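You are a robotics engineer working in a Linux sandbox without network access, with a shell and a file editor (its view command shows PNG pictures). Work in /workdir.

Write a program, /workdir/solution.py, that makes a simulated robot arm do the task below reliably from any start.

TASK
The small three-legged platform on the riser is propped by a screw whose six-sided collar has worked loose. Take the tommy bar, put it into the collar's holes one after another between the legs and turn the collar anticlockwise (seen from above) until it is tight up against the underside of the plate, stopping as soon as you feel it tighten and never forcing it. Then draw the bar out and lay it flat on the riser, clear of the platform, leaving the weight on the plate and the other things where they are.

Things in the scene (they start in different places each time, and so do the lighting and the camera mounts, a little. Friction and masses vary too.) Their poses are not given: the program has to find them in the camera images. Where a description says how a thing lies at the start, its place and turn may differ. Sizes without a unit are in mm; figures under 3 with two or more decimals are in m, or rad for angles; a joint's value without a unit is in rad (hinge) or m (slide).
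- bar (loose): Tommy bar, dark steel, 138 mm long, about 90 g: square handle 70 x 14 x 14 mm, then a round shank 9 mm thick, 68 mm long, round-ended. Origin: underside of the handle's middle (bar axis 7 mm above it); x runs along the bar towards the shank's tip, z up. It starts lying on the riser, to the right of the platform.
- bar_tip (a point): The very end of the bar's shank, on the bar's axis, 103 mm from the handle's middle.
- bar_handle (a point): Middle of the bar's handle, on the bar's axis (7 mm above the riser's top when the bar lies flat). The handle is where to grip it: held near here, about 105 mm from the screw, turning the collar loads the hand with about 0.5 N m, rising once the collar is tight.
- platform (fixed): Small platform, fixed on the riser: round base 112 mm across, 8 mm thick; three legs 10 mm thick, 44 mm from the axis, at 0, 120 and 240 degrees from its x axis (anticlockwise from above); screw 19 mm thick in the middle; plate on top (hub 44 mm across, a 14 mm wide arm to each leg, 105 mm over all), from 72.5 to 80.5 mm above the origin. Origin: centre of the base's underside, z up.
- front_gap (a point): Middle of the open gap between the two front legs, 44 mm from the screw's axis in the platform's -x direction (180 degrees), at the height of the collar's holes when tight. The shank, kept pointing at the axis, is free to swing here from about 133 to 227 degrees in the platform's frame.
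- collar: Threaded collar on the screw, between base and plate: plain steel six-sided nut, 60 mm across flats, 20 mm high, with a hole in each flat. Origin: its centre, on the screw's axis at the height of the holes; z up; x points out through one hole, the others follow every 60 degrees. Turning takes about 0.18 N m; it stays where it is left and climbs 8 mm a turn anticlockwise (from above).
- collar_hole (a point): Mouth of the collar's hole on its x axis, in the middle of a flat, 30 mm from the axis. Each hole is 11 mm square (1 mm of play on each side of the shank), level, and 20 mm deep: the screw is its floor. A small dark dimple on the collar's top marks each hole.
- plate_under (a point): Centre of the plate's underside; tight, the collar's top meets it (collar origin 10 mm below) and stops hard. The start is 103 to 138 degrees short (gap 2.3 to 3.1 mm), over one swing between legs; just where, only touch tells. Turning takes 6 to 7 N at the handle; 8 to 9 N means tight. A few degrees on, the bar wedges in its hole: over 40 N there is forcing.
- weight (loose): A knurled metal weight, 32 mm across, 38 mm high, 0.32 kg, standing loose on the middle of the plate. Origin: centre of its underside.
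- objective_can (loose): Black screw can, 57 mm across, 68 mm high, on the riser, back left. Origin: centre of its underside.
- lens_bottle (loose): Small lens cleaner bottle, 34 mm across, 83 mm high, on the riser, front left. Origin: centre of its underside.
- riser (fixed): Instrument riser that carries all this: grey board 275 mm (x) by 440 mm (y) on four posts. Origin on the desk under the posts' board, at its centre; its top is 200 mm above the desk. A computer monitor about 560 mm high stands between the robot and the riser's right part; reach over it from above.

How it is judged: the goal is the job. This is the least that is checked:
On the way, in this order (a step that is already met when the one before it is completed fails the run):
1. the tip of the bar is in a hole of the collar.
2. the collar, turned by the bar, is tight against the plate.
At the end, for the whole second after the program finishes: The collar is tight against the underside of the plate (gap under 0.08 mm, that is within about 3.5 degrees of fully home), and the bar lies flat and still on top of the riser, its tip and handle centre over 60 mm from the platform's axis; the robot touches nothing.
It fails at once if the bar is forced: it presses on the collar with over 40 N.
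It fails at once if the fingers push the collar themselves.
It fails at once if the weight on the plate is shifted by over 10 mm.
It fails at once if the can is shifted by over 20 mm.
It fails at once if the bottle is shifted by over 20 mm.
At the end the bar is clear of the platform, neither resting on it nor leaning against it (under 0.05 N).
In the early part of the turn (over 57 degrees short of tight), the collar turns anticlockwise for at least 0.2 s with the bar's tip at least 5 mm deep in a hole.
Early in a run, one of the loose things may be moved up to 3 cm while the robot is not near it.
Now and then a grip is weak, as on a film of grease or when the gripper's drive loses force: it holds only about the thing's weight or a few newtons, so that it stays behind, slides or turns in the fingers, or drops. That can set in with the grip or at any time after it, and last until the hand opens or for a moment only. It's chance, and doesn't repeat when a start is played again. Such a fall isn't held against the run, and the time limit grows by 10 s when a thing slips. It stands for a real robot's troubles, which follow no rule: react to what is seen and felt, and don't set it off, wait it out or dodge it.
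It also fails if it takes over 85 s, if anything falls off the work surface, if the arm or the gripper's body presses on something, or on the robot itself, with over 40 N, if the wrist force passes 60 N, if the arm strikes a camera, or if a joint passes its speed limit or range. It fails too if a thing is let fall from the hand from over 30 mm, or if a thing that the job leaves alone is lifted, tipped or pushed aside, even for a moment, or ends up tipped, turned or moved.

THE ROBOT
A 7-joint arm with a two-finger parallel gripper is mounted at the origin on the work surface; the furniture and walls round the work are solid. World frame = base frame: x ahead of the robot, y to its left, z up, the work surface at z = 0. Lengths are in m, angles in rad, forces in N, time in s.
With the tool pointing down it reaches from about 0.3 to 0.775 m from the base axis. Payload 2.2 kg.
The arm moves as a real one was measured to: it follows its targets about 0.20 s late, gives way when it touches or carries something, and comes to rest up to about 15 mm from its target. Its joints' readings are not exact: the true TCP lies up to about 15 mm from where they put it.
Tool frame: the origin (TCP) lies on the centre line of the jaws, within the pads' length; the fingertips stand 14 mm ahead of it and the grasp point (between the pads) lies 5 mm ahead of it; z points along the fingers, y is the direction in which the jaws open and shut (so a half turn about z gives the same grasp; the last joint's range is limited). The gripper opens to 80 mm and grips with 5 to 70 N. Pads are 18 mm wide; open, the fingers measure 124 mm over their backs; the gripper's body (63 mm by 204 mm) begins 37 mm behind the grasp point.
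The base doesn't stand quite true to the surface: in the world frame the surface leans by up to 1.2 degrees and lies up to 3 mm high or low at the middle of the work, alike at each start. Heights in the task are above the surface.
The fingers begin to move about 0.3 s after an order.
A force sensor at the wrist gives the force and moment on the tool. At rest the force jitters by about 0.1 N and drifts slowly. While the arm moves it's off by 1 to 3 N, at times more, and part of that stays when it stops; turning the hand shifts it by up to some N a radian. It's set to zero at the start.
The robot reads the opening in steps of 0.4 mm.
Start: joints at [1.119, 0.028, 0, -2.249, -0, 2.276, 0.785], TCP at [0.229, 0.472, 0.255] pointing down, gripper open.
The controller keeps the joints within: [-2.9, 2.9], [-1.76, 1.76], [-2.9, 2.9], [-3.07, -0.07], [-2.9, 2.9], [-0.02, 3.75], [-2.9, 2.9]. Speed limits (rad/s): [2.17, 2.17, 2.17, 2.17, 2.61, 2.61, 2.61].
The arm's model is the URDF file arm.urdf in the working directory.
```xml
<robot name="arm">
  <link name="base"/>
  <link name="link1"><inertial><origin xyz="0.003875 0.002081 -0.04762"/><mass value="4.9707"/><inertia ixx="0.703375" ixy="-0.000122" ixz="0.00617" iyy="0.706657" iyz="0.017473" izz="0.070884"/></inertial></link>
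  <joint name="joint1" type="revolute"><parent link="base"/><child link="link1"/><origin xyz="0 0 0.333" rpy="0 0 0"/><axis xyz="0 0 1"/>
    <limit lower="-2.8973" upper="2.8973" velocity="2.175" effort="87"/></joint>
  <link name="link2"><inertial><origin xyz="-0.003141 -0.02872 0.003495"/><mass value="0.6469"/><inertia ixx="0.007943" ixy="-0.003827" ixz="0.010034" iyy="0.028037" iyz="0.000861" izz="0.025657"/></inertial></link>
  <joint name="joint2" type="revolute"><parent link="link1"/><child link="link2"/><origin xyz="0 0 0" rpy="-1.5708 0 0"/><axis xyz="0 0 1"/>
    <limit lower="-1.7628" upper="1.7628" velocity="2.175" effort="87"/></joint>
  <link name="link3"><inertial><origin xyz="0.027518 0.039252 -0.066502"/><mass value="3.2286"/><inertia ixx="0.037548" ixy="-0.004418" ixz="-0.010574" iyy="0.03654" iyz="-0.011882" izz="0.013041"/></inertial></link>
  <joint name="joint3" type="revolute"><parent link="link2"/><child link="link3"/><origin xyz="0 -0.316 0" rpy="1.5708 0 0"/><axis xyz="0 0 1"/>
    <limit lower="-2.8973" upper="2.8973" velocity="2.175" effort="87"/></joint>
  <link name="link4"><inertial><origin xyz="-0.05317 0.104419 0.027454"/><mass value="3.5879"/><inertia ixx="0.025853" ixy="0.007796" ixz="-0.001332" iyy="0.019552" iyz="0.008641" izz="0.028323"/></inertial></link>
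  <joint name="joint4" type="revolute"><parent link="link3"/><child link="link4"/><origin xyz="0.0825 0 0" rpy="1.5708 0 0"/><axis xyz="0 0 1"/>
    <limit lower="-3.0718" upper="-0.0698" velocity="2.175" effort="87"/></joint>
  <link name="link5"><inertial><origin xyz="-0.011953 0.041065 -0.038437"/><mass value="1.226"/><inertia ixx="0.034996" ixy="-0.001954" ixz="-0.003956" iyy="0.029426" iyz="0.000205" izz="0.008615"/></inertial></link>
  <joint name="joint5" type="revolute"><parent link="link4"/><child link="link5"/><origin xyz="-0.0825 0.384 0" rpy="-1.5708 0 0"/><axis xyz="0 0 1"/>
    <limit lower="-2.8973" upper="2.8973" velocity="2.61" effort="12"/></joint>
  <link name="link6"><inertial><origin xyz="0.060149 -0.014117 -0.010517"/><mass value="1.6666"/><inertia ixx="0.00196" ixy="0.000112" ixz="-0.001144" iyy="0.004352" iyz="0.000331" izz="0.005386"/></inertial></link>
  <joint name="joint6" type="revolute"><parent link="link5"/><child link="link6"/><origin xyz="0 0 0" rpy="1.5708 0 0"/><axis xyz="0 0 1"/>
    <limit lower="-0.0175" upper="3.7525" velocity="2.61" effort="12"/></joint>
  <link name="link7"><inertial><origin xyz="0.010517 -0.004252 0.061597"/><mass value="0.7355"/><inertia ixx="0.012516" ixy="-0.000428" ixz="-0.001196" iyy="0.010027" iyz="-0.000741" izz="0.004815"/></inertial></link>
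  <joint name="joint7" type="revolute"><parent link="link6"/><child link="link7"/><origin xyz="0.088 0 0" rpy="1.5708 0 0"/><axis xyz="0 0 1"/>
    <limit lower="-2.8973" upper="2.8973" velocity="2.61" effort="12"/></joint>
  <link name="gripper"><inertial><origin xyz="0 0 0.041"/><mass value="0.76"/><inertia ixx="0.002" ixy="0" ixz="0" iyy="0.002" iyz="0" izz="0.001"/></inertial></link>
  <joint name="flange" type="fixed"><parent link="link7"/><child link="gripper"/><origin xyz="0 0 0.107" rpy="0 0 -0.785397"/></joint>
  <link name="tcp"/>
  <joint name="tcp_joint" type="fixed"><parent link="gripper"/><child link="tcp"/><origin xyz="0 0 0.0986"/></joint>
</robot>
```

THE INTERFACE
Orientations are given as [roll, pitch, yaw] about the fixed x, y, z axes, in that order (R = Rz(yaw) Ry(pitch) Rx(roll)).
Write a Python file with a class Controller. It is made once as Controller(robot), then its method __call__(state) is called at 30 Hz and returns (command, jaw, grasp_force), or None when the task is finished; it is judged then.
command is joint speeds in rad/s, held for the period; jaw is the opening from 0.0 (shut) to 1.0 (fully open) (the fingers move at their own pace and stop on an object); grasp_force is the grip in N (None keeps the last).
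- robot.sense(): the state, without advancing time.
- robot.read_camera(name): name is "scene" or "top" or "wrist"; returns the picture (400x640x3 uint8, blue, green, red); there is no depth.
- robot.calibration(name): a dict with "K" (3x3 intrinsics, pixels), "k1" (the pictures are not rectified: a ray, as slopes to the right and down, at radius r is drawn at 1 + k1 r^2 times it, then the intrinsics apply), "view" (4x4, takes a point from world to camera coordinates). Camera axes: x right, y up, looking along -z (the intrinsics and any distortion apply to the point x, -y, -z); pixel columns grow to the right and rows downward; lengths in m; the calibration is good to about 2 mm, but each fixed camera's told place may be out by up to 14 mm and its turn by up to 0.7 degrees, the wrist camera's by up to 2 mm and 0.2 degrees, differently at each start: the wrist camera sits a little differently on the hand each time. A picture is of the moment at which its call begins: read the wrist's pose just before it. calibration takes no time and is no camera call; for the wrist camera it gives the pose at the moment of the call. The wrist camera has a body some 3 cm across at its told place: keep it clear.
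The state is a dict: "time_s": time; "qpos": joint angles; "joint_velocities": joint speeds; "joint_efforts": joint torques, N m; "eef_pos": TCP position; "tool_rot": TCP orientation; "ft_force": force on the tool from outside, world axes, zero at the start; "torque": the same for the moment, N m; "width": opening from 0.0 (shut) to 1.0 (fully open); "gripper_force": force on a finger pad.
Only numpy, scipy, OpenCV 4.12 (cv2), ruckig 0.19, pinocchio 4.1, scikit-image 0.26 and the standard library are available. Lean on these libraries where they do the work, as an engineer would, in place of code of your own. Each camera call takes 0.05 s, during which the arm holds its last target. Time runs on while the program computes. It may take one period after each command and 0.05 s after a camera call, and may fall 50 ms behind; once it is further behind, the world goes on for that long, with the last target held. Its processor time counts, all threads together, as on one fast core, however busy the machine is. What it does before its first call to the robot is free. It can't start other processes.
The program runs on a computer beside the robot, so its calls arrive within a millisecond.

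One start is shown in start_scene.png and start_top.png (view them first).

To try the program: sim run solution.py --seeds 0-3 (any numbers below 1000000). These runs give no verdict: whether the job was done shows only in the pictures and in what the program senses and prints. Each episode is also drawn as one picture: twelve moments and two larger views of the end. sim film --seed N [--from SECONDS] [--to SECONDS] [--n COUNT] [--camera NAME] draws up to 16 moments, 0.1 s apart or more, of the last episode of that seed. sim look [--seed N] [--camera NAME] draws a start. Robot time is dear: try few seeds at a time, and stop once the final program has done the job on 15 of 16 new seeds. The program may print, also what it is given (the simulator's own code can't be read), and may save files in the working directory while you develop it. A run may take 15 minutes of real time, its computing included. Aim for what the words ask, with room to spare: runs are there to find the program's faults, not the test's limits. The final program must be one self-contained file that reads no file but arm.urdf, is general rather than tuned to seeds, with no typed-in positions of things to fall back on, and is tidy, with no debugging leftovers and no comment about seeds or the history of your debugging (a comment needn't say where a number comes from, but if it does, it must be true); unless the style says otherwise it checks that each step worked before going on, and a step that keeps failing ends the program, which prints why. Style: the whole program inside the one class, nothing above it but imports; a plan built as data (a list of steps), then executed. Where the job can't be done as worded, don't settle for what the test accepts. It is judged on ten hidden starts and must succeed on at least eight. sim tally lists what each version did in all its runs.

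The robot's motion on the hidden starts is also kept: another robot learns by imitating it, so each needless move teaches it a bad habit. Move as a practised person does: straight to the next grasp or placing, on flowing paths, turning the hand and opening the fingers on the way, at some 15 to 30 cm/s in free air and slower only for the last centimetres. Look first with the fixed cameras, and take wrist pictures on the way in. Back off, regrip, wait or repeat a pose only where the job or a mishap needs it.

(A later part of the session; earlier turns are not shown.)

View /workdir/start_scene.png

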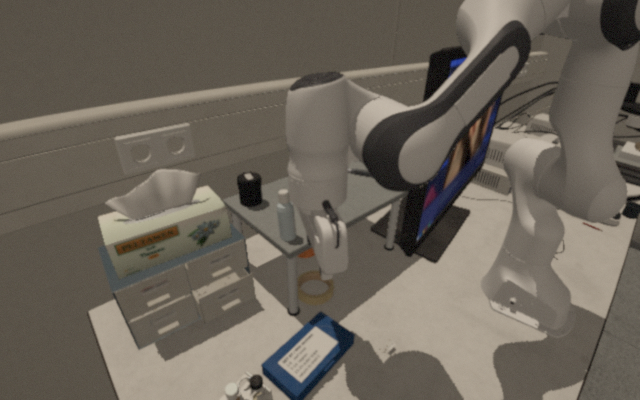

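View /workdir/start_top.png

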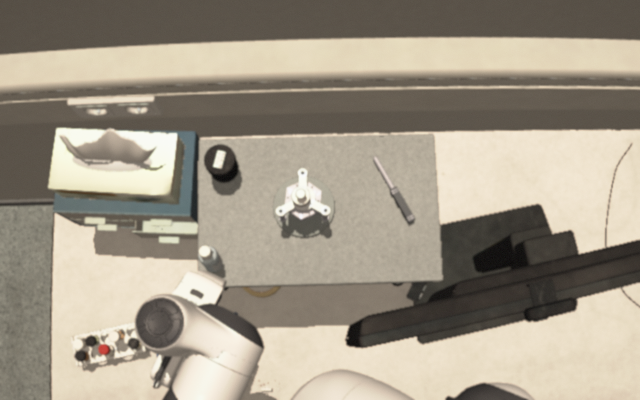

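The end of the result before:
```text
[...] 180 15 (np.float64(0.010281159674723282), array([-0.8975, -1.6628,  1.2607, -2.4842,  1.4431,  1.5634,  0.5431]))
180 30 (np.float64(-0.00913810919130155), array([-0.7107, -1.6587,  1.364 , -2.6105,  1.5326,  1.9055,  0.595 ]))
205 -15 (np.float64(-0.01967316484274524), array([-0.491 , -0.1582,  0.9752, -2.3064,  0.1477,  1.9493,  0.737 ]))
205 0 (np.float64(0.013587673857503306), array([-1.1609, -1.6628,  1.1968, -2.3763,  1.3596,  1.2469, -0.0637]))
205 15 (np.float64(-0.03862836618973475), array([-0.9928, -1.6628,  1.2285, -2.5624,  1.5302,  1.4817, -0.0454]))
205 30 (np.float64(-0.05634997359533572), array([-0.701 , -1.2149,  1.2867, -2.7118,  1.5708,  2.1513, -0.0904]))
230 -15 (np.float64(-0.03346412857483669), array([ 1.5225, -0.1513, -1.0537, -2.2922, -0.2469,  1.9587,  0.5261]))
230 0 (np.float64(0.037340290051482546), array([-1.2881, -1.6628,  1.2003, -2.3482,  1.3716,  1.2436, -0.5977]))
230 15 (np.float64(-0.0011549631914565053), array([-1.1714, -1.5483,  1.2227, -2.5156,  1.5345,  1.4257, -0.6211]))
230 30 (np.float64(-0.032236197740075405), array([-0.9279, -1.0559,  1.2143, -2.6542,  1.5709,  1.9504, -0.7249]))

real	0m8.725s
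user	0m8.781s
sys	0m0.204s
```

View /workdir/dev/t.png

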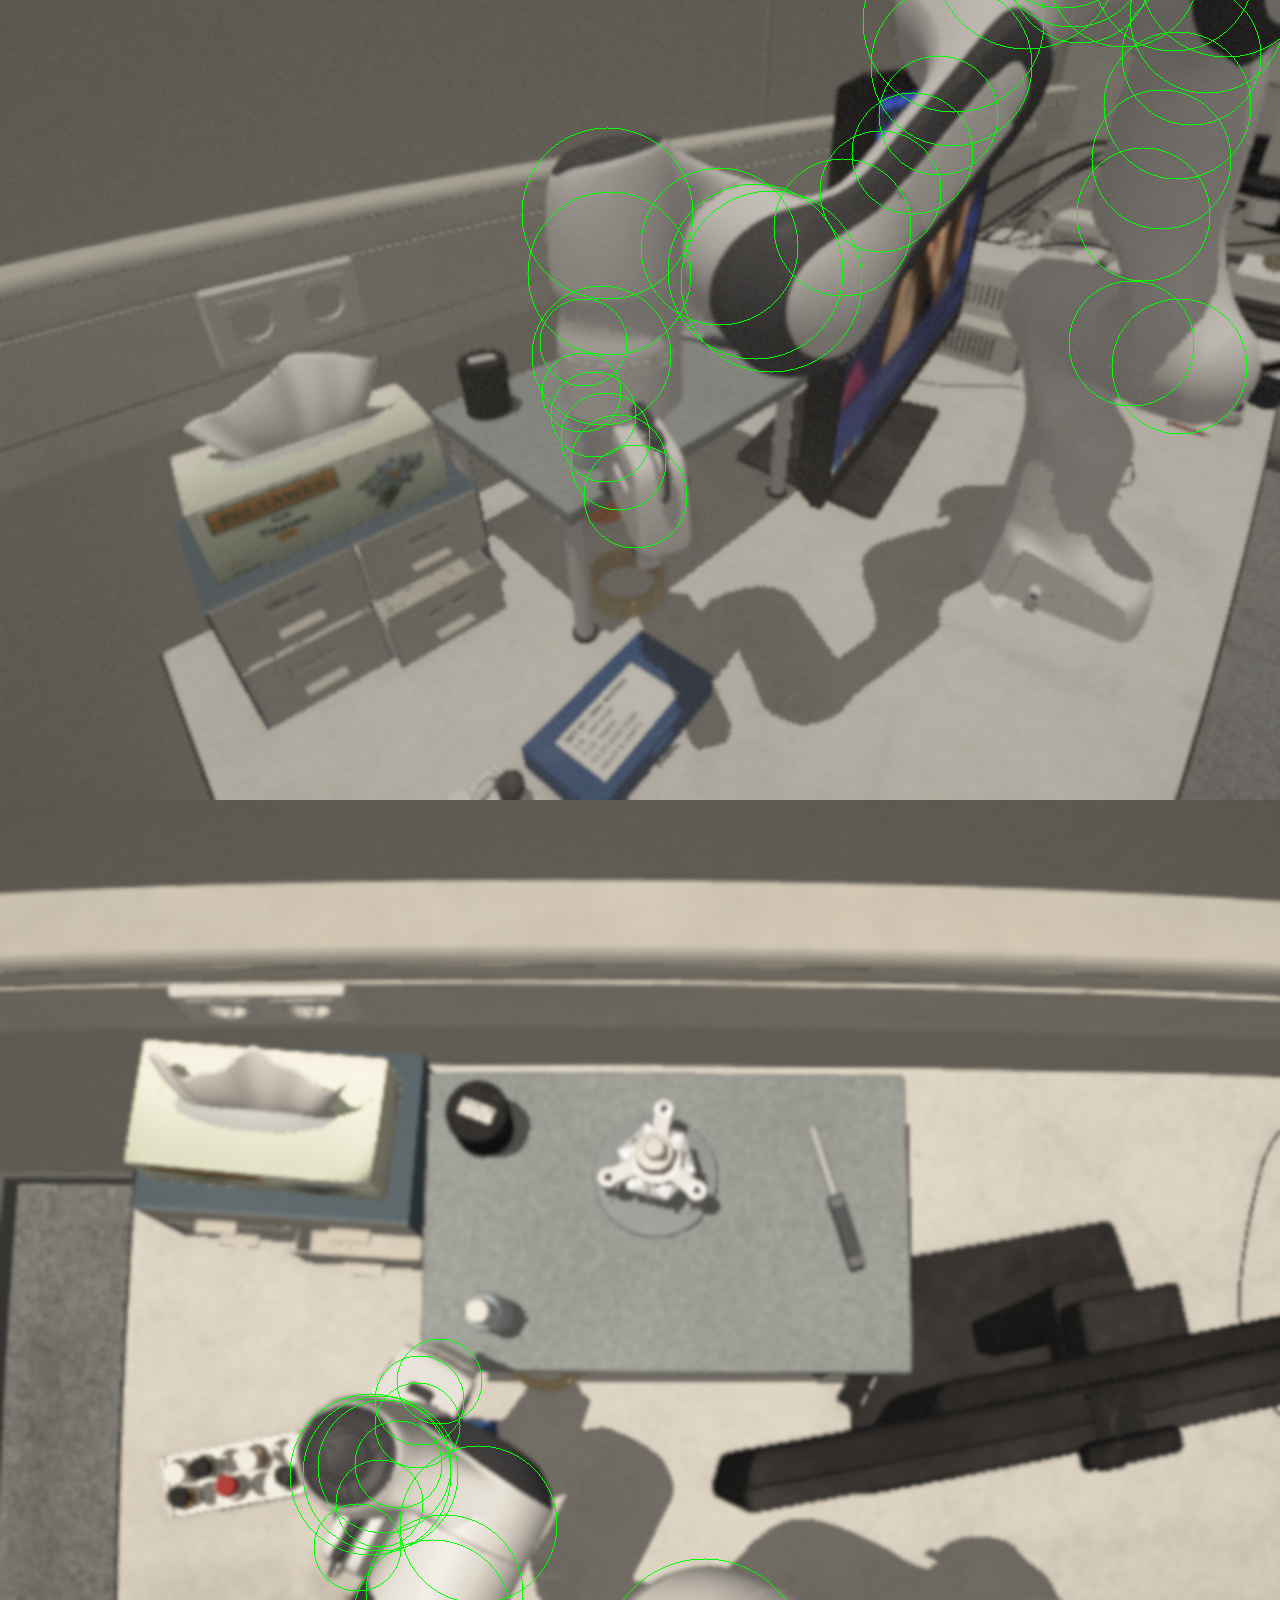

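```bash
cd /workdir; for s in $(seq 4 27); do sim look --seed $s --camera top >/dev/null; done; python -c "
import cv2,numpy as np
ims=[cv2.resize(cv2.imread('pics/look_%d.png'%i)[100:380,170:490],None,fx=1.2,fy=1.2,interpolation=cv2.INTER_CUBIC) for i in range(4,24)]
cv2.imwrite('dev/t.png',np.vstack([np.hstack(ims[i:i+5]) for i in range(0,20,5)]))
"
```

View /workdir/dev/t.png

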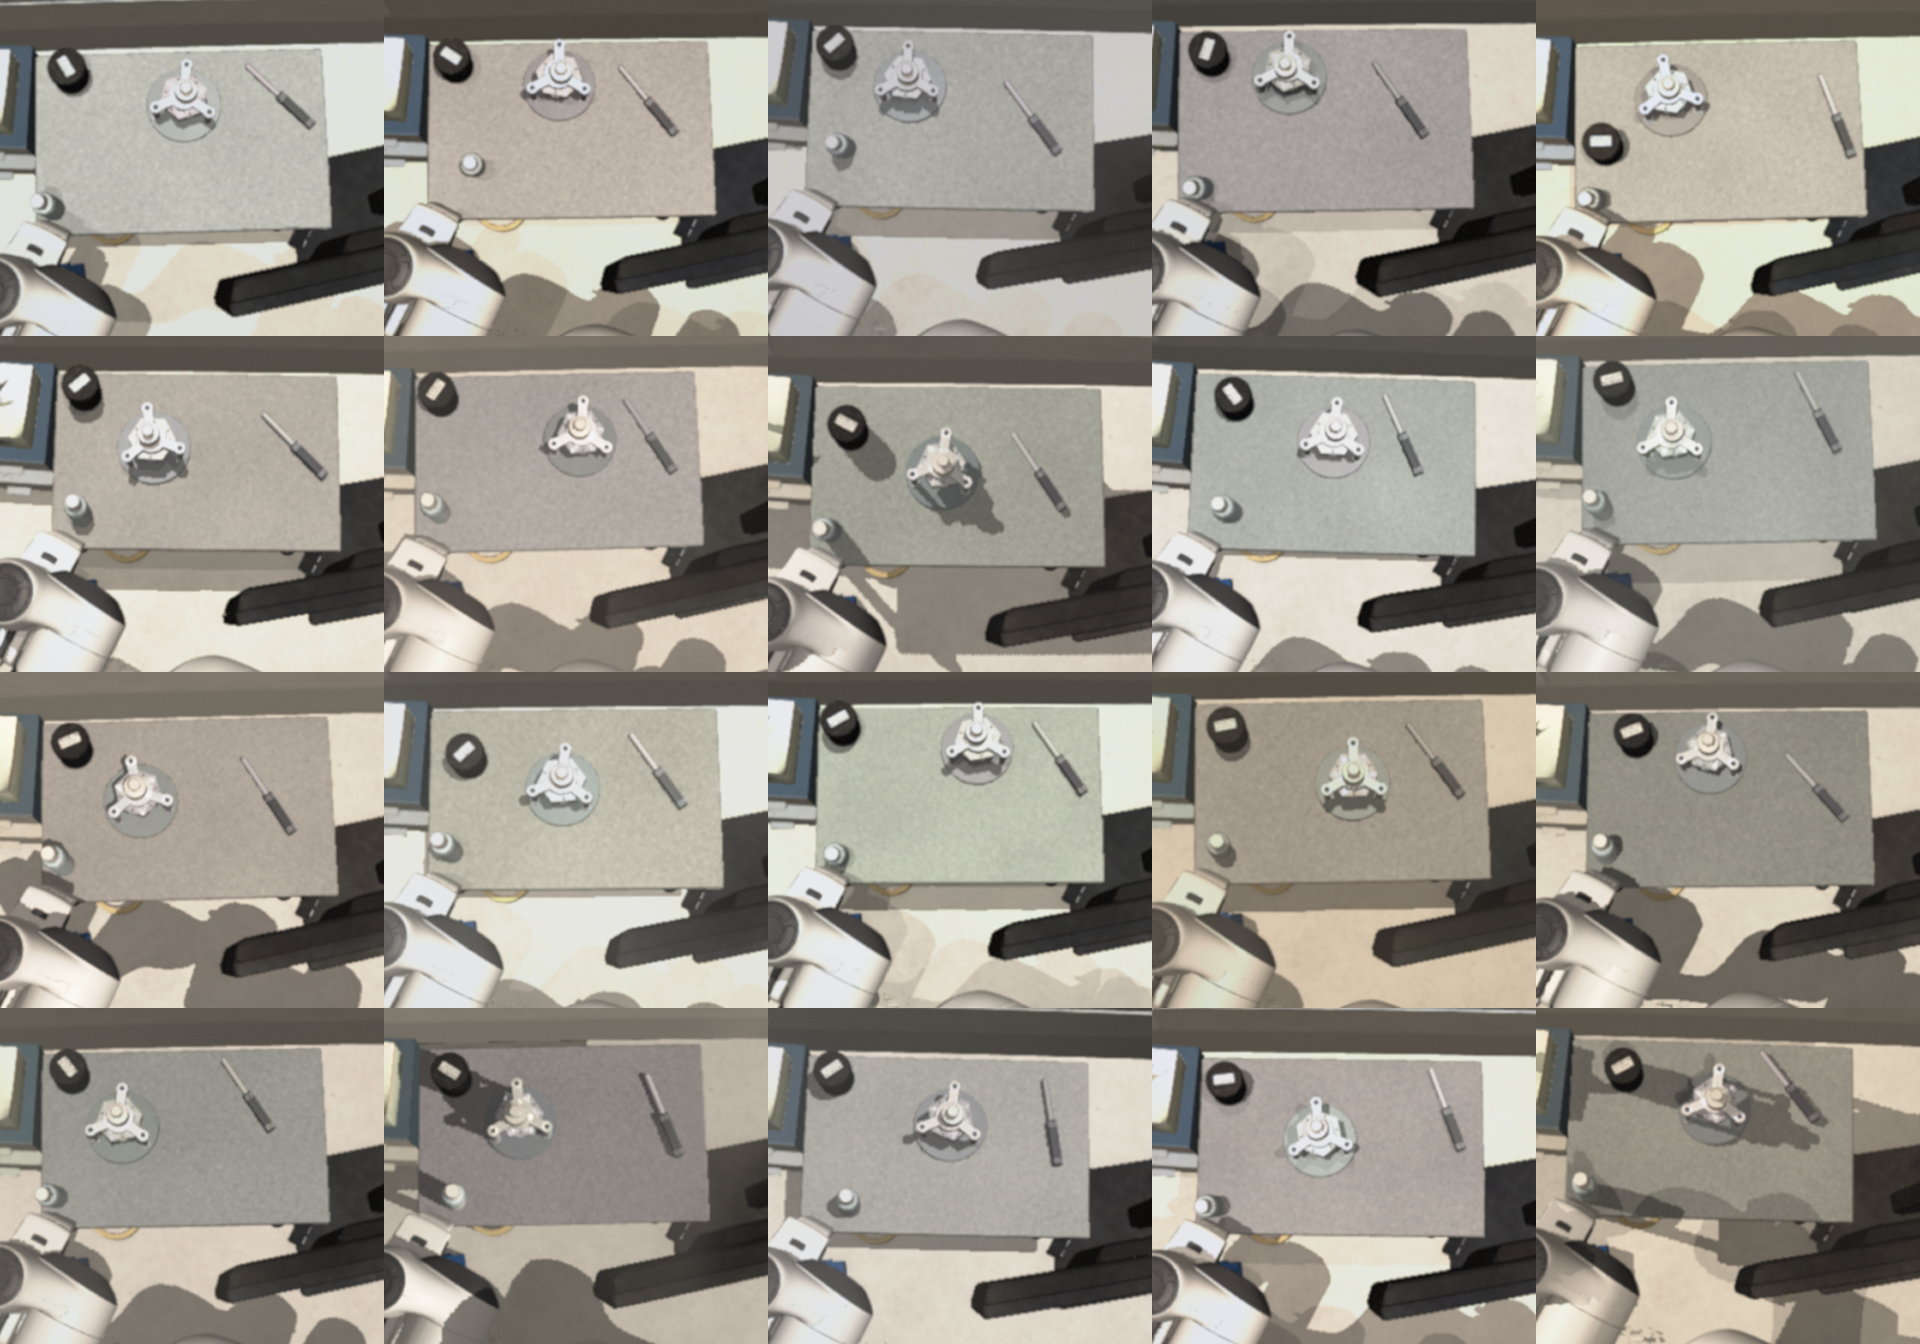

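```bash
cd /workdir; sed -i 's/(s\*.7071,-s\*.7071\*-1\*-1\*-1,.14,.035)/(s*.7071,s*.7071,.14,.035)/' dev/col.py; cat > dev/c2.py <<'E'
from dev.col import *
import dev.col as C
q=np.array([-1.4043, -1.5902,  1.352 , -2.4246,  1.4174,  1.4129, -0.2119])
print(np.c_[sph(q),clr(q)])
C.S[5]+= [(0,.02,-z,.055) for z in (.04,.08,.12,.16)]
C.lo[1]=-1.7;C.hi[1]=1.7
q0=np.array([1.8,1.55,-1.8,-2.4,1.4,1.4,-.2])
for p,h in (([.436,.089,.212],.3),([.42,.075,.212],.6),([.45,.06,.212],.3),([.47,.12,.212],.4)):
  for pit in (0,15,30):
    for roll in (0,-12):
        r=best(np.array(p),Rt(h,np.radians(pit),np.radians(roll)),1,q0);print(p,pit,roll,r,np.argmin(clr(r[1])))
for c in ([.46,.26],[.485,.21]):
 for ang in (135,180,205,225):
  for pit in (0,15,30):
    for roll in (0,-20):
        t=np.radians(ang)
        r=best(np.array([c[0]+.11*np.cos(t),c[1]+.11*np.sin(t),.267]),Rt(t-np.pi,np.radians(pit),np.radians(roll)),1,q0)
        print(c,ang,pit,roll,r)
E
python -m dev.c2
```

```text
[[ 0.0296  0.005   0.333   0.06    0.1407]
 [ 0.0789  0.0133  0.333   0.06    0.0907]
 [-0.0199  0.1183  0.3307  0.06    0.1718]
 [-0.0282  0.1676  0.3297  0.06    0.1723]
 [-0.0424  0.2524  0.328   0.055   0.1908]
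 [-0.0358  0.213   0.3288  0.06    0.1758]
 [ 0.0376  0.3259  0.2857  0.055   0.1433]
 [ 0.0289  0.3252  0.3247  0.055   0.1501]
 [-0.0024  0.2891  0.3069  0.055   0.1616]
 [ 0.0227  0.3249  0.3643  0.055   0.1552]
 [ 0.014   0.3242  0.4033  0.055   0.1623]
 [ 0.1482  0.3269  0.3718  0.06    0.066 ]
 [ 0.1217  0.349   0.3663  0.055   0.1028]
 [ 0.0678  0.3366  0.3848  0.055   0.1267]
 [ 0.4039  0.1877  0.4176  0.055   0.0877]
 [ 0.4167  0.203   0.4176  0.055   0.1072]
 [ 0.202   0.285   0.383   0.06    0.0118]
 [ 0.258   0.2903  0.3893  0.05    0.0226]
 [ 0.3075  0.288   0.3956  0.035   0.0584]
 [ 0.3366  0.2766  0.4003  0.035   0.0737]
 [ 0.3626  0.2614  0.405   0.035   0.0905]
 [ 0.3853  0.2424  0.4097  0.04    0.1027]
 [ 0.3685  0.1455  0.4176  0.055   0.0355]
 [ 0.4299  0.0941  0.4476  0.055   0.0836]
 [ 0.4299  0.0941  0.4076  0.055   0.0836]
 [ 0.436   0.089   0.3476  0.05    0.0938]
 [ 0.4527  0.0349  0.3326  0.035   0.1169]
 [ 0.4138  0.1606  0.2776  0.035   0.1029]
 [ 0.4256  0.1224  0.2776  0.035   0.1039]
 [ 0.436   0.089   0.2776  0.035   0.1088]
 [ 0.4463  0.0556  0.2776  0.035   0.1138]
 [ 0.4581  0.0173  0.2776  0.035   0.1195]]
[0.436, 0.089, 0.212] 0 0 (np.float64(-0.007503618173497623), array([ 1.7107,  1.7   , -1.8144, -2.4218,  1.4725,  1.3134, -0.2226])) 25
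[0.436, 0.089, 0.212] 0 -12 (np.float64(-0.0052022934994723075), array([ 1.8246,  1.7   , -1.7649, -2.4381,  1.3781,  1.5134, -0.1409])) 24
[0.436, 0.089, 0.212] 15 0 (np.float64(-0.04728280066113212), array([ 1.8626,  1.6341, -1.7646, -2.5988,  1.6621,  1.5519, -0.2354])) 24
[0.436, 0.089, 0.212] 15 -12 (np.float64(-0.04103612199415432), array([ 1.9633,  1.7   , -1.7123, -2.603 ,  1.5972,  1.7112, -0.1208])) 23
[0.436, 0.089, 0.212] 30 0 (np.float64(-0.06434830440949513), array([ 2.0702,  1.007 , -1.7221, -2.7113,  1.7296,  2.2864, -0.4176])) 24
[0.436, 0.089, 0.212] 30 -12 (np.float64(-0.05169116290199665), array([ 2.1041,  1.4172, -1.6201, -2.7193,  1.7819,  2.1672, -0.1868])) 23
[0.42, 0.075, 0.212] 0 0 (np.float64(-0.018187162443400955), array([ 1.7324,  1.7   , -1.8172, -2.4784,  1.4556,  1.3176, -0.5593])) 25
[0.42, 0.075, 0.212] 0 -12 (np.float64(-0.024099170832882735), array([ 1.8816,  1.6993, -1.7599, -2.539 ,  1.4231,  1.5573, -0.476 ])) 24
[0.42, 0.075, 0.212] 15 0 (np.float64(-0.05331736238671295), array([ 1.8141,  1.7   , -1.7976, -2.6418,  1.6964,  1.3933, -0.5904])) 24
[0.42, 0.075, 0.212] 15 -12 (np.float64(-0.05902170128132348), array([ 1.9727,  1.7   , -1.7287, -2.6892,  1.6794,  1.6579, -0.4915])) 23
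[0.42, 0.075, 0.212] 30 0 (np.float64(-0.0662271038492453), array([ 2.2253,  0.5715, -1.9659, -2.7474,  1.5405,  2.4936, -0.8059])) 23
[0.42, 0.075, 0.212] 30 -12 (np.float64(-0.0646898295738629), array([ 2.0867,  1.3905, -1.6877, -2.7987,  1.8844,  2.0197, -0.6124])) 23
[0.45, 0.06, 0.212] 0 0 (np.float64(-0.006912564097752989), array([ 1.6458,  1.5901, -1.7864, -2.3964,  1.4243,  1.4108, -0.2749])) 16
[0.45, 0.06, 0.212] 0 -12 (np.float64(-0.0031940603562262), array([ 1.7387,  1.7   , -1.7629, -2.4198,  1.3952,  1.5216, -0.2058])) 25
[0.45, 0.06, 0.212] 15 0 (np.float64(-0.037698626271264954), array([ 1.7695,  1.5803, -1.7596, -2.5692,  1.6503,  1.5799, -0.3101])) 25
[0.45, 0.06, 0.212] 15 -12 (np.float64(-0.039789536811005694), array([ 1.8751,  1.6386, -1.707 , -2.5832,  1.5964,  1.758 , -0.1986])) 24
[0.45, 0.06, 0.212] 30 0 (np.float64(-0.06546805410916638), array([ 2.0596,  0.577 , -1.7806, -2.6733,  1.5805,  2.6325, -0.5384])) 25
[0.45, 0.06, 0.212] 30 -12 (np.float64(-0.054471228418491675), array([ 2.0134,  1.0822, -1.6271, -2.6833,  1.7134,  2.4341, -0.3433])) 24
[0.47, 0.12, 0.212] 0 0 (np.float64(0.017291792700240567), array([ 1.6602,  1.7   , -1.8117, -2.2951,  1.5083,  1.3051, -0.2422])) 25
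[0.47, 0.12, 0.212] 0 -12 (np.float64(0.02178987071447242), array([ 1.7712,  1.7   , -1.764 , -2.3184,  1.4115,  1.5118, -0.1713])) 24
[0.47, 0.12, 0.212] 15 0 (np.float64(-0.01775855160445), array([ 1.7873,  1.7   , -1.7677, -2.4769,  1.7277,  1.4749, -0.2629])) 24
[0.47, 0.12, 0.212] 15 -12 (np.float64(-0.00929777062636121), array([ 1.8972,  1.7   , -1.7128, -2.486 ,  1.6337,  1.7017, -0.1668])) 23
[0.47, 0.12, 0.212] 30 0 (np.float64(-0.04057343292961386), array([ 1.9238,  1.5337, -1.6802, -2.6163,  1.9295,  1.7814, -0.3559])) 24
[0.47, 0.12, 0.212] 30 -12 (np.float64(-0.03829080779882612), array([ 2.0224,  1.4068, -1.6072, -2.6016,  1.8061,  2.1487, -0.2581])) 23
[0.46, 0.26] 135 0 0 (np.float64(0.07223150775451158), array([ 2.0369,  1.6378, -1.916 , -2.1629,  1.4302,  1.2477,  1.4336]))
[0.46, 0.26] 135 0 -20 (np.float64(0.09902063246688261), array([ 1.9345,  1.3471, -1.7605, -1.8942,  1.0384,  1.2248,  1.5169]))
[0.46, 0.26] 135 15 0 (np.float64(0.07144207815802618), array([ 2.1415,  1.6995, -1.8853, -2.1798,  1.3164,  1.4347,  1.4985]))
[0.46, 0.26] 135 15 -20 (np.float64(0.09865606440755484), array([ 2.0475,  1.292 , -1.6999, -1.9326,  0.8438,  1.4455,  1.6804]))
[0.46, 0.26] 135 30 0 (np.float64(0.07312815466291724), array([ 2.2514,  1.7   , -1.8062, -2.1977,  1.1515,  1.6616,  1.6007]))
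[0.46, 0.26] 135 30 -20 (np.float64(0.10171847478443768), array([ 2.1035,  1.4644, -1.723 , -1.9415,  0.7935,  1.4936,  1.7535]))
[0.46, 0.26] 180 0 0 (np.float64(0.015025645863179678), array([ 2.1069,  1.7   , -1.9577, -2.3926,  1.3706,  1.2141,  0.4888]))
[0.46, 0.26] 180 0 -20 (np.float64(0.06814712252933326), array([ 2.1853,  1.541 , -1.8496, -2.2674,  1.0154,  1.4256,  0.6195]))
[0.46, 0.26] 180 15 0 (np.float64(0.0015589108298154145), array([ 2.3197,  1.7   , -1.8962, -2.5459,  1.4312,  1.5373,  0.561 ]))
[0.46, 0.26] 180 15 -20 (np.float64(0.04191290829555702), array([ 2.3488,  1.5897, -1.8189, -2.4118,  1.0665,  1.6739,  0.7428]))
[0.46, 0.26] 180 30 0 (np.float64(-0.012789328119318155), array([ 2.5227,  1.6796, -1.7851, -2.6709,  1.5076,  1.8947,  0.6297]))
[0.46, 0.26] 180 30 -20 (np.float64(0.013804939995017883), array([ 2.4909,  1.6866, -1.7488, -2.5311,  1.1429,  1.8902,  0.8644]))
[0.46, 0.26] 205 0 0 (np.float64(-0.008878000819072557), array([ 2.0452,  1.7   , -1.9643, -2.4438,  1.3469,  1.2206, -0.0635]))
[0.46, 0.26] 205 0 -20 (np.float64(0.024325598695245622), array([ 2.2088,  1.7   , -1.8756, -2.4346,  1.1478,  1.4988,  0.0703]))
[0.46, 0.26] 205 15 0 (np.float64(-0.04772718781150841), array([ 2.2237,  1.7   , -1.931 , -2.6288,  1.5142,  1.4594, -0.0301]))
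[0.46, 0.26] 205 15 -20 (np.float64(-0.004789547493973853), array([ 2.3739,  1.7   , -1.8291, -2.6001,  1.2937,  1.7435,  0.1626]))
[0.46, 0.26] 205 30 0 (np.float64(-0.06085401198643726), array([ 2.4111,  1.6863, -1.8491, -2.7876,  1.7275,  1.7302, -0.0254]))
[0.46, 0.26] 205 30 -20 (np.float64(-0.03727613768444077), array([ 2.534 ,  1.6953, -1.7332, -2.7386,  1.4769,  2.0128,  0.2392]))
[0.46, 0.26] 225 0 0 (np.float64(0.00023201421526487104), array([ 1.9437,  1.7   , -1.9624, -2.4301,  1.3533,  1.2188, -0.4995]))
[0.46, 0.26] 225 0 -20 (np.float64(-0.013903781014027373), array([ 2.1885,  1.7   , -1.8631, -2.5227,  1.2573,  1.6133, -0.3554]))
[0.46, 0.26] 225 15 0 (np.float64(-0.048341526267389724), array([ 2.0443,  1.7   , -1.9548, -2.6048,  1.5658,  1.3291, -0.5053]))
[0.46, 0.26] 225 15 -20 (np.float64(-0.04316917634513995), array([ 2.2978,  1.7   , -1.8366, -2.6728,  1.4806,  1.7598, -0.3304]))
[0.46, 0.26] 225 30 0 (np.float64(-0.0706520900711768), array([ 2.3697,  1.1189, -1.9712, -2.7518,  1.5708,  1.9992, -0.5882]))
[0.46, 0.26] 225 30 -20 (np.float64(-0.06704482587941493), array([ 2.4086,  1.6947, -1.7689, -2.803 ,  1.7544,  1.9167, -0.3292]))
[0.485, 0.21] 135 0 0 (np.float64(0.06528308140106842), array([ 1.9321,  1.7   , -1.9443, -2.1983,  1.4541,  1.1933,  1.3067]))
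[0.485, 0.21] 135 0 -20 (np.float64(0.09841437422988364), array([ 1.8584,  1.4169, -1.7985, -1.9379,  1.0524,  1.2089,  1.381 ]))
[0.485, 0.21] 135 15 0 (np.float64(0.06658794587736326), array([ 2.0777,  1.7   , -1.8821, -2.2383,  1.325 ,  1.4614,  1.3821]))
[0.485, 0.21] 135 15 -20 (np.float64(0.08871496657886445), array([ 1.9846,  1.3896, -1.7497, -1.9947,  0.8982,  1.4384,  1.5327]))
[0.485, 0.21] 135 30 0 (np.float64(0.059888144259417464), array([ 2.2035,  1.6987, -1.7965, -2.2744,  1.182 ,  1.7162,  1.4891]))
[0.485, 0.21] 135 30 -20 (np.float64(0.08289955258527576), array([ 2.0565,  1.5382, -1.7532, -2.0254,  0.8463,  1.5279,  1.6242]))
[0.485, 0.21] 180 0 0 (np.float64(0.002593599373272984), array([ 1.9937,  1.7   , -1.9599, -2.4112,  1.3621,  1.2164,  0.3559]))
[0.485, 0.21] 180 0 -20 (np.float64(0.04595721468405981), array([ 2.0536,  1.7   , -1.8923, -2.302 ,  1.1039,  1.3482,  0.4435]))
[0.485, 0.21] 180 15 0 (np.float64(-0.03258139837300697), array([ 2.2052,  1.7   , -1.9036, -2.5761,  1.4523,  1.5286,  0.421 ]))
[0.485, 0.21] 180 15 -20 (np.float64(0.023040532500974854), array([ 2.2384,  1.7   , -1.8371, -2.4591,  1.1598,  1.6316,  0.5814]))
[0.485, 0.21] 180 30 0 (np.float64(-0.04994660157401808), array([ 2.4109,  1.6842, -1.7955, -2.7111,  1.5701,  1.8744,  0.4738]))
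[0.485, 0.21] 180 30 -20 (np.float64(0.011433626902193482), array([ 2.4109,  1.7   , -1.7425, -2.5923,  1.2179,  1.9297,  0.7245]))
[0.485, 0.21] 205 0 0 (np.float64(-0.007188322088144752), array([ 1.9123,  1.7   , -1.9644, -2.4445,  1.3465,  1.2207, -0.1972]))
[0.485, 0.21] 205 0 -20 (np.float64(-0.004420747747049661), array([ 2.1047,  1.7   , -1.8712, -2.4674,  1.1747,  1.5398, -0.0553]))
[0.485, 0.21] 205 15 0 (np.float64(-0.049650004129912405), array([ 2.0707,  1.7   , -1.9393, -2.6299,  1.5319,  1.4246, -0.1759]))
[0.485, 0.21] 205 15 -20 (np.float64(-0.03818181200714039), array([ 2.2566,  1.7   , -1.8294, -2.6307,  1.3478,  1.7612,  0.0171]))
[0.485, 0.21] 205 30 0 (np.float64(-0.07005411547437411), array([ 2.2365,  1.7   , -1.8693, -2.7933,  1.7682,  1.6431, -0.1815]))
[0.485, 0.21] 205 30 -20 (np.float64(-0.058694564491878334), array([ 2.4068,  1.6892, -1.7386, -2.7675,  1.565 ,  2.0107,  0.0679]))
[0.485, 0.21] 225 0 0 (np.float64(-0.006382846637321096), array([ 1.8012,  1.7   , -1.9606, -2.4161,  1.3598,  1.2171, -0.6272]))
[0.485, 0.21] 225 0 -20 (np.float64(-0.01638686802800402), array([ 2.0611,  1.7   , -1.8605, -2.5361,  1.3008,  1.634 , -0.4897]))
[0.485, 0.21] 225 15 0 (np.float64(-0.04638636595955492), array([ 1.8737,  1.7   , -1.9591, -2.5814,  1.578 ,  1.2837, -0.6433]))
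[0.485, 0.21] 225 15 -20 (np.float64(-0.05046376817903507), array([ 2.1473,  1.7   , -1.8424, -2.6775,  1.5378,  1.7397, -0.483 ]))
[0.485, 0.21] 225 30 0 (np.float64(-0.06262641110720593), array([ 2.2532,  0.9628, -2.013 , -2.7231,  1.4999,  2.0571, -0.7275]))
[0.485, 0.21] 225 30 -20 (np.float64(-0.07509866864294912), array([ 2.2345,  1.7   , -1.7874, -2.8041,  1.8216,  1.8437, -0.4941]))
```

```bash
cd /workdir; cat > dev/c3.py <<'E'
from dev.col import *
def ik(p,R,qref,q,w):
    for i in range(30):
        J=pin.computeFrameJacobian(m,D,q,F,pin.LOCAL_WORLD_ALIGNED);pin.framesForwardKinematics(m,D,q);T=D.oMf[F]
        e=np.r_[p-T.translation,pin.log3(R@T.rotation.T)]
        d=(qref-q)*.5; Jw=J/w
        q=q+d+Jw.T@np.linalg.solve(Jw@J.T+1e-8*np.eye(6),e-J@d)
    return q
q0=np.array([1.119, 0.028, 0, -2.249, -0, 2.276, 0.785])
w=np.array([1,1e4,1,1,1,1,1.])
for q2 in (1.2,1.4,1.5,1.6,1.7):
    qr=np.array([1.8,q2,-1.8,-2.4,1.4,1.4,-.2])
    print(q2,[round(clr(ik(np.array(p),Rt(h,0),qr,qr,w)).min(),4) for p,h in (([.436,.089,.212],.3),([.456,.095,.212],.3),([.456,.095,.3],.3),([.41,.27,.39],0),([.36,.26,.27],0),([.39,.21,.27],.5),([.4,.18,.3],.2))])
qr=np.array([1.8,1.65,-1.8,-2.4,1.4,1.4,-.2])
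q1=ik(np.array([.41,.27,.39]),Rt(0,0),qr,qr,w);print(q1)
for s in np.linspace(0,1,11):
    q=q0+(q1-q0)*s;c=clr(q).min();T=D.oMf[F];print(T.translation,Ro.from_matrix(T.rotation).as_euler('xyz'),c)
E
python -m dev.c3
```

```text
1.2 [np.float64(-0.0044), np.float64(-0.0045), np.float64(-0.0077), np.float64(0.0534), np.float64(0.0085), np.float64(0.0093), np.float64(0.0167)]
1.4 [np.float64(0.0079), np.float64(0.0074), np.float64(0.0047), np.float64(0.0587), np.float64(0.0138), np.float64(0.0126), np.float64(0.0201)]
1.5 [np.float64(0.0109), np.float64(0.0102), np.float64(0.0073), np.float64(0.0612), np.float64(0.016), np.float64(0.0141), np.float64(0.0216)]
1.6 [np.float64(0.0118), np.float64(0.0108), np.float64(0.0075), np.float64(0.0634), np.float64(0.0179), np.float64(0.0155), np.float64(0.023)]
1.7 [np.float64(0.0105), np.float64(0.0092), np.float64(0.0054), np.float64(0.0652), np.float64(0.0194), np.float64(0.0166), np.float64(0.0243)]
[ 1.726   1.6499 -2.2213 -2.0193  1.335   0.9542  0.4434]
[0.2291 0.4722 0.2545] [-3.1416  0.001   1.1194] 0.03561735500537845
[0.2711 0.4061 0.1758] [-3.083   0.266   0.9108] -0.0034053468838528764
[0.3    0.3326 0.1189] [-3.0952  0.4947  0.686 ] -0.020866383394356265
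[0.3232 0.2607 0.0876] [3.1091 0.6548 0.4212] -0.01581930879851448
[0.3466 0.1981 0.0815] [2.9947 0.7223 0.1349] -0.022460601389416412
[0.373  0.1507 0.0983] [ 2.9097  0.6986 -0.1093] -0.007388979985458878
[0.4018 0.1233 0.1355] [ 2.8974  0.609  -0.2606] -0.0006645065869648886
[0.4286 0.12   0.1898] [ 2.9493  0.4802 -0.3127] 0.0037749561758337047
[0.4454 0.1438 0.2562] [ 3.0311  0.3283 -0.2794] 0.018093504073777925
[0.4425 0.1952 0.3267] [ 3.106   0.1638 -0.1736] 0.05091734675466447
[0.41 0.27 0.39] [-3.1416 -0.      0.    ] 0.0643470041197757
```

```bash
cd /workdir; cat > dev/c4.py <<'E'
from dev.col import *
def ik(p,R,qref,q,w):
    for i in range(6):
        J=pin.computeFrameJacobian(m,D,q,F,pin.LOCAL_WORLD_ALIGNED);pin.framesForwardKinematics(m,D,q);T=D.oMf[F]
        e=np.r_[p-T.translation,pin.log3(R@T.rotation.T)]
        d=(qref-q); Jw=J/w
        q=q+d+Jw.T@np.linalg.solve(Jw@J.T+1e-8*np.eye(6),e-J@d)
    return q
q0=np.array([1.119, 0.028, 0, -2.249, -0, 2.276, 0.785])
qr=np.array([1.8,1.55,-1.9,-2.3,1.4,1.3,0])
P0=np.array([.229,.472,.255]);P1=np.array([.41,.27,.39])
for w,ex in ((np.array([1e-3,1,1,1e-3,1e-3,1e-3,1e-3]),1),(np.array([1e-3,1,1,1e-3,1e-3,1e-3,1e-3]),2),(np.array([1e-3,1,.2,1e-3,1e-3,1e-3,1e-3]),2)):
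  q=q0.copy();print(w)
  for i,s in enumerate(np.linspace(0,1,61)):
    p=P0+(P1-P0)*np.array([s**2,s**2,1-(1-s)**2])
    r=q0+(qr-q0)*s; r[1]=q0[1]+(qr[1]-q0[1])*s**ex
    qn=ik(p,Rt(1.119*(1-s),0),r,q,w);v=(qn-q)*60;q=qn
    if i%5==0: print(round(s,2),q,np.abs(v).max().round(2),clr(q).min().round(3))
E
python -m dev.c4
```

```text
[0.001 1.    1.    0.001 0.001 0.001 0.001]
0.0 [ 1.1191  0.0262  0.     -2.2499 -0.      2.2761  0.7855] 0.11 0.036
0.08 [ 1.274  -0.0062 -0.1581 -2.2286 -0.0012  2.2225  0.8763] 1.89 0.041
0.17 [ 1.4204 -0.0387 -0.3124 -2.211  -0.0145  2.1741  0.9693] 1.82 0.045
0.25 [ 1.5528 -0.0743 -0.4568 -2.1974 -0.0387  2.1303  1.0638] 1.66 0.047
0.33 [ 1.6629 -0.115  -0.5824 -2.1876 -0.0728  2.0903  1.1591] 1.39 0.049
0.42 [ 1.7405 -0.1607 -0.6796 -2.1813 -0.1138  2.0532  1.2528] 1.11 0.049
0.5 [ 1.7794 -0.2082 -0.7438 -2.1778 -0.1559  2.0188  1.3403] 1.0 0.049
0.58 [ 1.7578 -0.2458 -0.7584 -2.1767 -0.1839  1.9895  1.4092] 0.94 0.05
0.67 [ 1.1728  0.0556 -0.2834 -2.2035  0.1299  1.9837  1.2182] 9.16 -0.011
0.75 [ 154.2936   39.9962   -1.3369 -136.2468  182.0181   -5.998    69.5569] 11521.82 0.155
0.83 [ 201.0795    0.4016   -1.8619 -144.332   283.5141  -19.8062  122.4246] 3804.7 0.046
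0.92 [ 176.3191    1.2002   -1.3147 -143.9546  343.9953  -38.8229   86.5099] 1.36 -0.075
1.0 [ 176.2372    1.1639   -1.4337 -143.9829  344.1051  -38.853    86.4965] 1.49 -0.077
[0.001 1.    1.    0.001 0.001 0.001 0.001]
0.0 [ 1.1191  0.0262  0.     -2.2499 -0.      2.2761  0.7855] 0.11 0.036
0.08 [ 1.2741 -0.0062 -0.1582 -2.2286 -0.0012  2.2225  0.8763] 1.9 0.041
0.17 [ 1.4231 -0.0387 -0.3151 -2.211  -0.0146  2.1741  0.9694] 1.87 0.045
0.25 [ 1.5633 -0.0747 -0.4671 -2.1974 -0.0397  2.1303  1.0646] 1.78 0.047
0.33 [ 1.688  -0.117  -0.6067 -2.1876 -0.0767  2.0901  1.1621] 1.58 0.048
0.42 [ 1.7841 -0.1666 -0.7207 -2.1811 -0.1238  2.0522  1.2605] 1.2 0.048
0.5 [ 1.8374 -0.22   -0.7969 -2.1772 -0.1738  2.0162  1.3541] 1.08 0.047
0.58 [ 1.8389 -0.2674 -0.8303 -2.1753 -0.2146  1.9839  1.4331] 0.83 0.047
0.67 [ 1.4527 -0.0683 -0.5458 -2.1972 -0.004   2.0024  1.3122] 9.29 0.022
0.75 [ 2.4364  0.8899 -1.9688 -2.1179  0.801   1.6411  0.7098] 40.66 0.069
0.83 [ 2.2881  1.0333 -1.9914 -2.0998  0.9025  1.5264  0.6543] 2.03 0.058
0.92 [ 2.0957  1.2275 -2.0337 -2.0716  1.0377  1.362   0.5774] 2.52 0.055
1.0 [ 1.8629  1.4529 -2.1124 -2.0345  1.1966  1.1535  0.5009] 2.99 0.06
[0.001 1.    0.2   0.001 0.001 0.001 0.001]
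0.0 [ 1.1191  0.0262  0.     -2.2499 -0.      2.2761  0.7855] 0.11 0.036
0.08 [ 1.2735 -0.0062 -0.1576 -2.2286 -0.0012  2.2225  0.8763] 1.88 0.041
0.17 [ 1.4168 -0.0387 -0.3089 -2.211  -0.0143  2.1741  0.9692] 1.75 0.045
0.25 [ 1.5347 -0.0737 -0.439  -2.1974 -0.0369  2.1304  1.0625] 1.4 0.047
0.33 [ 1.6075 -0.1112 -0.5288 -2.1878 -0.0645  2.0908  1.1529] 1.05 0.05
0.42 [ 1.6258 -0.1481 -0.5708 -2.1818 -0.0902  2.0552  1.2348] 0.93 0.052
0.5 [ 1.5775 -0.1785 -0.556  -2.1792 -0.1044  2.0246  1.3005] 1.22 0.055
0.58 [ 0.8854  0.0921  0.0305 -2.1828  0.2118  1.9839  1.1155] 7.98 -0.017
0.67 [-15.4244   2.1544  -3.7234   2.8393  -7.6424 -21.1549 -62.7643] 2417.58 0.129
0.75 [-17.9716   2.197   -2.469  103.067  -15.7309  35.4791 -75.5489] 2040.84 -0.073
0.83 [  19.1379   -0.0459    1.3516   76.6762  -39.6937   15.9718 -129.845 ] 1498.14 0.143
0.92 [  87.7373    1.0403   -1.3009   95.4474 -155.0721   -5.1215 -192.9486] 51.93 -0.089
1.0 [  87.7059    1.1574   -1.1745   95.4271 -155.2359   -5.2131 -192.9184] 1.98 -0.08
```

```bash
cd /workdir; cat > dev/c4.py <<'E'
from dev.col import *
def ik(p,R,qref,q,w):
    for i in range(4):
        J=pin.computeFrameJacobian(m,D,q,F,pin.LOCAL_WORLD_ALIGNED);pin.framesForwardKinematics(m,D,q);T=D.oMf[F]
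        e=np.r_[p-T.translation,pin.log3(R@T.rotation.T)]
        d=(qref-q)*.5; Jw=J/w
        q=q+d+Jw.T@np.linalg.solve(Jw@J.T+1e-8*np.eye(6),e-J@d)
    return q
q0=np.array([1.119, 0.028, 0, -2.249, -0, 2.276, 0.785])
qr=np.array([-1.3,-1.55,1.2,-2.3,1.4,1.3,0])
P0=np.array([.229,.472,.255]);P1=np.array([.41,.27,.39])
for w,ex in ((np.array([1,1,1e-3,1e-3,1e-3,1e-3,1e-3]),1),(np.array([1,1,1e-3,1e-3,1e-3,1e-3,1e-3]),2),(np.array([1,3,1e-3,1e-3,1e-3,1e-3,1e-3]),2),(np.array([1,1,1,1,1,1,1]),2)):
  q=q0.copy();print(w)
  for i,s in enumerate(np.linspace(0,1,61)):
    p=P0+(P1-P0)*np.array([s**2,s**2,1-(1-s)**2])
    r=q0+(qr-q0)*s; r[1]=q0[1]+(qr[1]-q0[1])*s**ex
    qn=ik(p,Rt(1.119*(1-s),0),r,q,w);v=(qn-q)*60;q=qn
    if i%5==0: print(round(s,2),q,np.abs(v).max().round(2),clr(q).min().round(3))
  for p,h in (([.436,.089,.212],.3),([.36,.26,.27],0),([.39,.21,.27],.5),([.42,.42,.27],-.8),([.46,.3,.27],0)):
    for k in range(10): q=ik(np.array(p),Rt(h,0),qr,q,w)
    print(q,clr(q).min())
E
python -m dev.c4
```

```text
[1.    1.    0.001 0.001 0.001 0.001 0.001]
0.0 [ 1.119   0.0262  0.0001 -2.2499 -0.      2.2761  0.7855] 0.11 0.036
0.08 [ 0.9201 -0.0062  0.1955 -2.2286  0.0015  2.2225  0.8743] 2.42 0.042
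0.17 [ 0.7157 -0.0398  0.3872 -2.211   0.0182  2.1741  0.9452] 2.48 0.05
0.25 [ 0.5031 -0.0796  0.5761 -2.1973  0.0511  2.1299  0.9968] 2.61 0.06
0.33 [ 0.2711 -0.1344  0.7703 -2.187   0.1076  2.0878  1.023 ] 2.94 0.072
0.42 [-0.0125 -0.2336  0.9915 -2.1778  0.2188  2.0384  0.9991] 3.85 0.09
0.5 [-0.3682 -0.5087  1.2074 -2.1547  0.5047  1.9146  0.8338] 4.07 0.102
0.58 [-0.5383 -0.7453  1.2188 -2.1313  0.7059  1.7646  0.7254] 2.39 0.098
0.67 [-0.6729 -0.9258  1.1914 -2.1134  0.8382  1.6278  0.6614] 2.06 0.089
0.75 [-0.8139 -1.09    1.1528 -2.0965  0.949   1.4915  0.6075] 1.92 0.077
0.83 [-0.9686 -1.2445  1.1068 -2.0781  1.0498  1.3543  0.5582] 1.93 0.066
0.92 [-1.1395 -1.3907  1.0536 -2.056   1.1475  1.2167  0.5136] 2.13 0.06
1.0 [-1.3274 -1.5281  0.9923 -2.0283  1.2482  1.0801  0.4771] 2.34 0.062
[-1.3909 -1.5303  1.364  -2.4266  1.3873  1.4667 -0.2042] 0.011430059738034182
[-1.0517 -1.6516  1.1934 -2.3667  1.3521  1.2507  0.4886] 0.01871582436537495
[-1.1616 -1.6047  1.2057 -2.3724  1.3264  1.2948 -0.1348] 0.015525336663237958
[-1.2321 -1.5718  1.2645 -1.8661  1.48    1.2779  1.6155] 0.09201709024640126
[-1.3175 -1.5446  1.2709 -2.03    1.4105  1.3149  0.5549] 0.09107184581277789
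[1.    1.    0.001 0.001 0.001 0.001 0.001]
0.0 [ 1.119   0.0262  0.0001 -2.2499 -0.      2.2761  0.7855] 0.11 0.036
0.08 [ 0.9202 -0.0062  0.1953 -2.2286  0.0015  2.2225  0.8743] 2.42 0.042
0.17 [ 0.7191 -0.0397  0.3839 -2.211   0.0181  2.1741  0.9453] 2.41 0.05
0.25 [ 0.5176 -0.0789  0.562  -2.1973  0.0495  2.13    0.998 ] 2.42 0.06
0.33 [ 0.3137 -0.1293  0.7297 -2.1872  0.099   2.0885  1.0295] 2.47 0.071
0.42 [ 0.1036 -0.2001  0.887  -2.1795  0.1742  2.0459  1.0331] 2.56 0.084
0.5 [-0.1145 -0.3081  1.0286 -2.1717  0.2888  1.9929  0.9973] 2.63 0.09
0.58 [-0.3248 -0.4672  1.1291 -2.1597  0.447   1.9132  0.9185] 2.4 0.082
0.67 [-0.5102 -0.6573  1.1712 -2.1424  0.6164  1.8012  0.8225] 2.35 0.075
0.75 [-0.6879 -0.8603  1.1725 -2.1211  0.7776  1.6614  0.7267] 2.49 0.067
0.83 [-0.8763 -1.0751  1.1441 -2.0954  0.9326  1.4939  0.6339] 2.63 0.06
0.92 [-1.0867 -1.3001  1.0861 -2.0645  1.0868  1.2988  0.5478] 2.73 0.057
1.0 [-1.3267 -1.5269  0.9928 -2.0284  1.2474  1.0812  0.4774] 3.04 0.062
[-1.3909 -1.5303  1.364  -2.4266  1.3873  1.4667 -0.2042] 0.01143005973803353
[-1.0517 -1.6516  1.1934 -2.3667  1.3521  1.2507  0.4886] 0.018715824365369317
[-1.1616 -1.6047  1.2057 -2.3724  1.3264  1.2948 -0.1348] 0.015525336663235863
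[-1.2321 -1.5718  1.2645 -1.8661  1.48    1.2779  1.6155] 0.09201709024640131
[-1.3175 -1.5446  1.2709 -2.03    1.4105  1.3149  0.5549] 0.09107184581277786
[1.    3.    0.001 0.001 0.001 0.001 0.001]
0.0 [ 1.119   0.0262  0.0001 -2.2499 -0.      2.2761  0.7855] 0.11 0.036
0.08 [ 0.9203 -0.0062  0.1953 -2.2286  0.0015  2.2225  0.8743] 2.41 0.042
0.17 [ 0.7198 -0.0397  0.3831 -2.211   0.018   2.1741  0.9453] 2.4 0.05
0.25 [ 0.5184 -0.0788  0.5612 -2.1973  0.0494  2.13    0.9981] 2.43 0.06
0.33 [ 0.31   -0.1297  0.7332 -2.1872  0.0998  2.0884  1.0289] 2.56 0.071
0.42 [ 0.0848 -0.2048  0.9041 -2.1793  0.1806  2.0449  1.0282] 2.8 0.085
0.5 [-0.149  -0.326   1.0565 -2.1704  0.3098  1.9873  0.9812] 2.7 0.091
0.58 [-0.346  -0.4872  1.1421 -2.1578  0.4675  1.9043  0.9029] 2.16 0.084
0.67 [-0.5159 -0.6651  1.1732 -2.1416  0.6235  1.7968  0.8172] 2.2 0.075
0.75 [-0.6868 -0.8584  1.1725 -2.1213  0.7761  1.6627  0.7278] 2.4 0.067
0.83 [-0.873  -1.0689  1.1451 -2.096   0.9282  1.4987  0.6368] 2.61 0.06
0.92 [-1.0848 -1.2969  1.0872 -2.0648  1.0847  1.3017  0.5491] 2.81 0.057
1.0 [-1.3343 -1.5382  0.9869 -2.0275  1.2552  1.0699  0.474 ] 3.22 0.062
[-1.3937 -1.5432  1.3615 -2.4261  1.3938  1.4552 -0.206 ] 0.011578375619135536
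[-1.0254 -1.5856  1.2112 -2.3699  1.3179  1.3119  0.5013] 0.017614272407890548
[-1.1479 -1.5695  1.2145 -2.3742  1.3082  1.3271 -0.1276] 0.015070960810133864
[-1.2276 -1.5575  1.2734 -1.8664  1.4686  1.2907  1.6166] 0.09208296597444501
[-1.3186 -1.5481  1.2692 -2.0299  1.4129  1.3117  0.5544] 0.09106336701998574
[1 1 1 1 1 1 1]
0.0 [ 1.119   0.0262  0.     -2.2499 -0.      2.2761  0.7855] 0.11 0.036
0.08 [ 0.9677 -0.0062  0.1479 -2.2286  0.0011  2.2225  0.8746] 1.9 0.042
0.17 [ 0.8011 -0.0386  0.3024 -2.211   0.0139  2.1741  0.9483] 2.07 0.049
0.25 [ 0.6191 -0.0745  0.4624 -2.1974  0.0392  2.1303  1.0057] 2.27 0.058
0.33 [ 0.4136 -0.1193  0.6337 -2.1875  0.0812  2.0898  1.0429] 2.62 0.069
0.42 [ 0.1601 -0.1876  0.835  -2.1802  0.1563  2.0484  1.0466] 3.43 0.082
0.5 [-0.2444 -0.3878  1.1295 -2.1656  0.3794  1.9659  0.9281] 6.07 0.095
0.58 [-0.5179 -0.7107  1.2152 -2.135   0.6764  1.7858  0.7468] 2.64 0.096
0.67 [-0.6598 -0.9012  1.1927 -2.1161  0.8194  1.6453  0.6745] 2.15 0.088
0.75 [-0.8037 -1.0706  1.1561 -2.0985  0.9353  1.5068  0.6166] 1.97 0.076
0.83 [-0.9591 -1.2273  1.1115 -2.0798  1.0382  1.3691  0.5654] 1.93 0.066
0.92 [-1.1281 -1.3715  1.0611 -2.0578  1.1346  1.2345  0.5206] 2.09 0.059
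1.0 [-1.3094 -1.5009  1.0062 -2.0305  1.2294  1.107   0.4855] 2.23 0.061
[-1.4087 -1.6092  1.3479 -2.424   1.427   1.3958 -0.2141] 0.011778453238610403
[-1.0627 -1.6783  1.1856 -2.3655  1.3659  1.2257  0.484 ] 0.01912341866596271
[-1.1636 -1.6097  1.2044 -2.3721  1.329   1.2901 -0.1358] 0.015588886896930741
[-1.2372 -1.5875  1.2546 -1.8658  1.4926  1.2637  1.6145] 0.09194444150518494
[-1.3287 -1.5791  1.2538 -2.0289  1.4344  1.2837  0.5509] 0.0909905827017054
```

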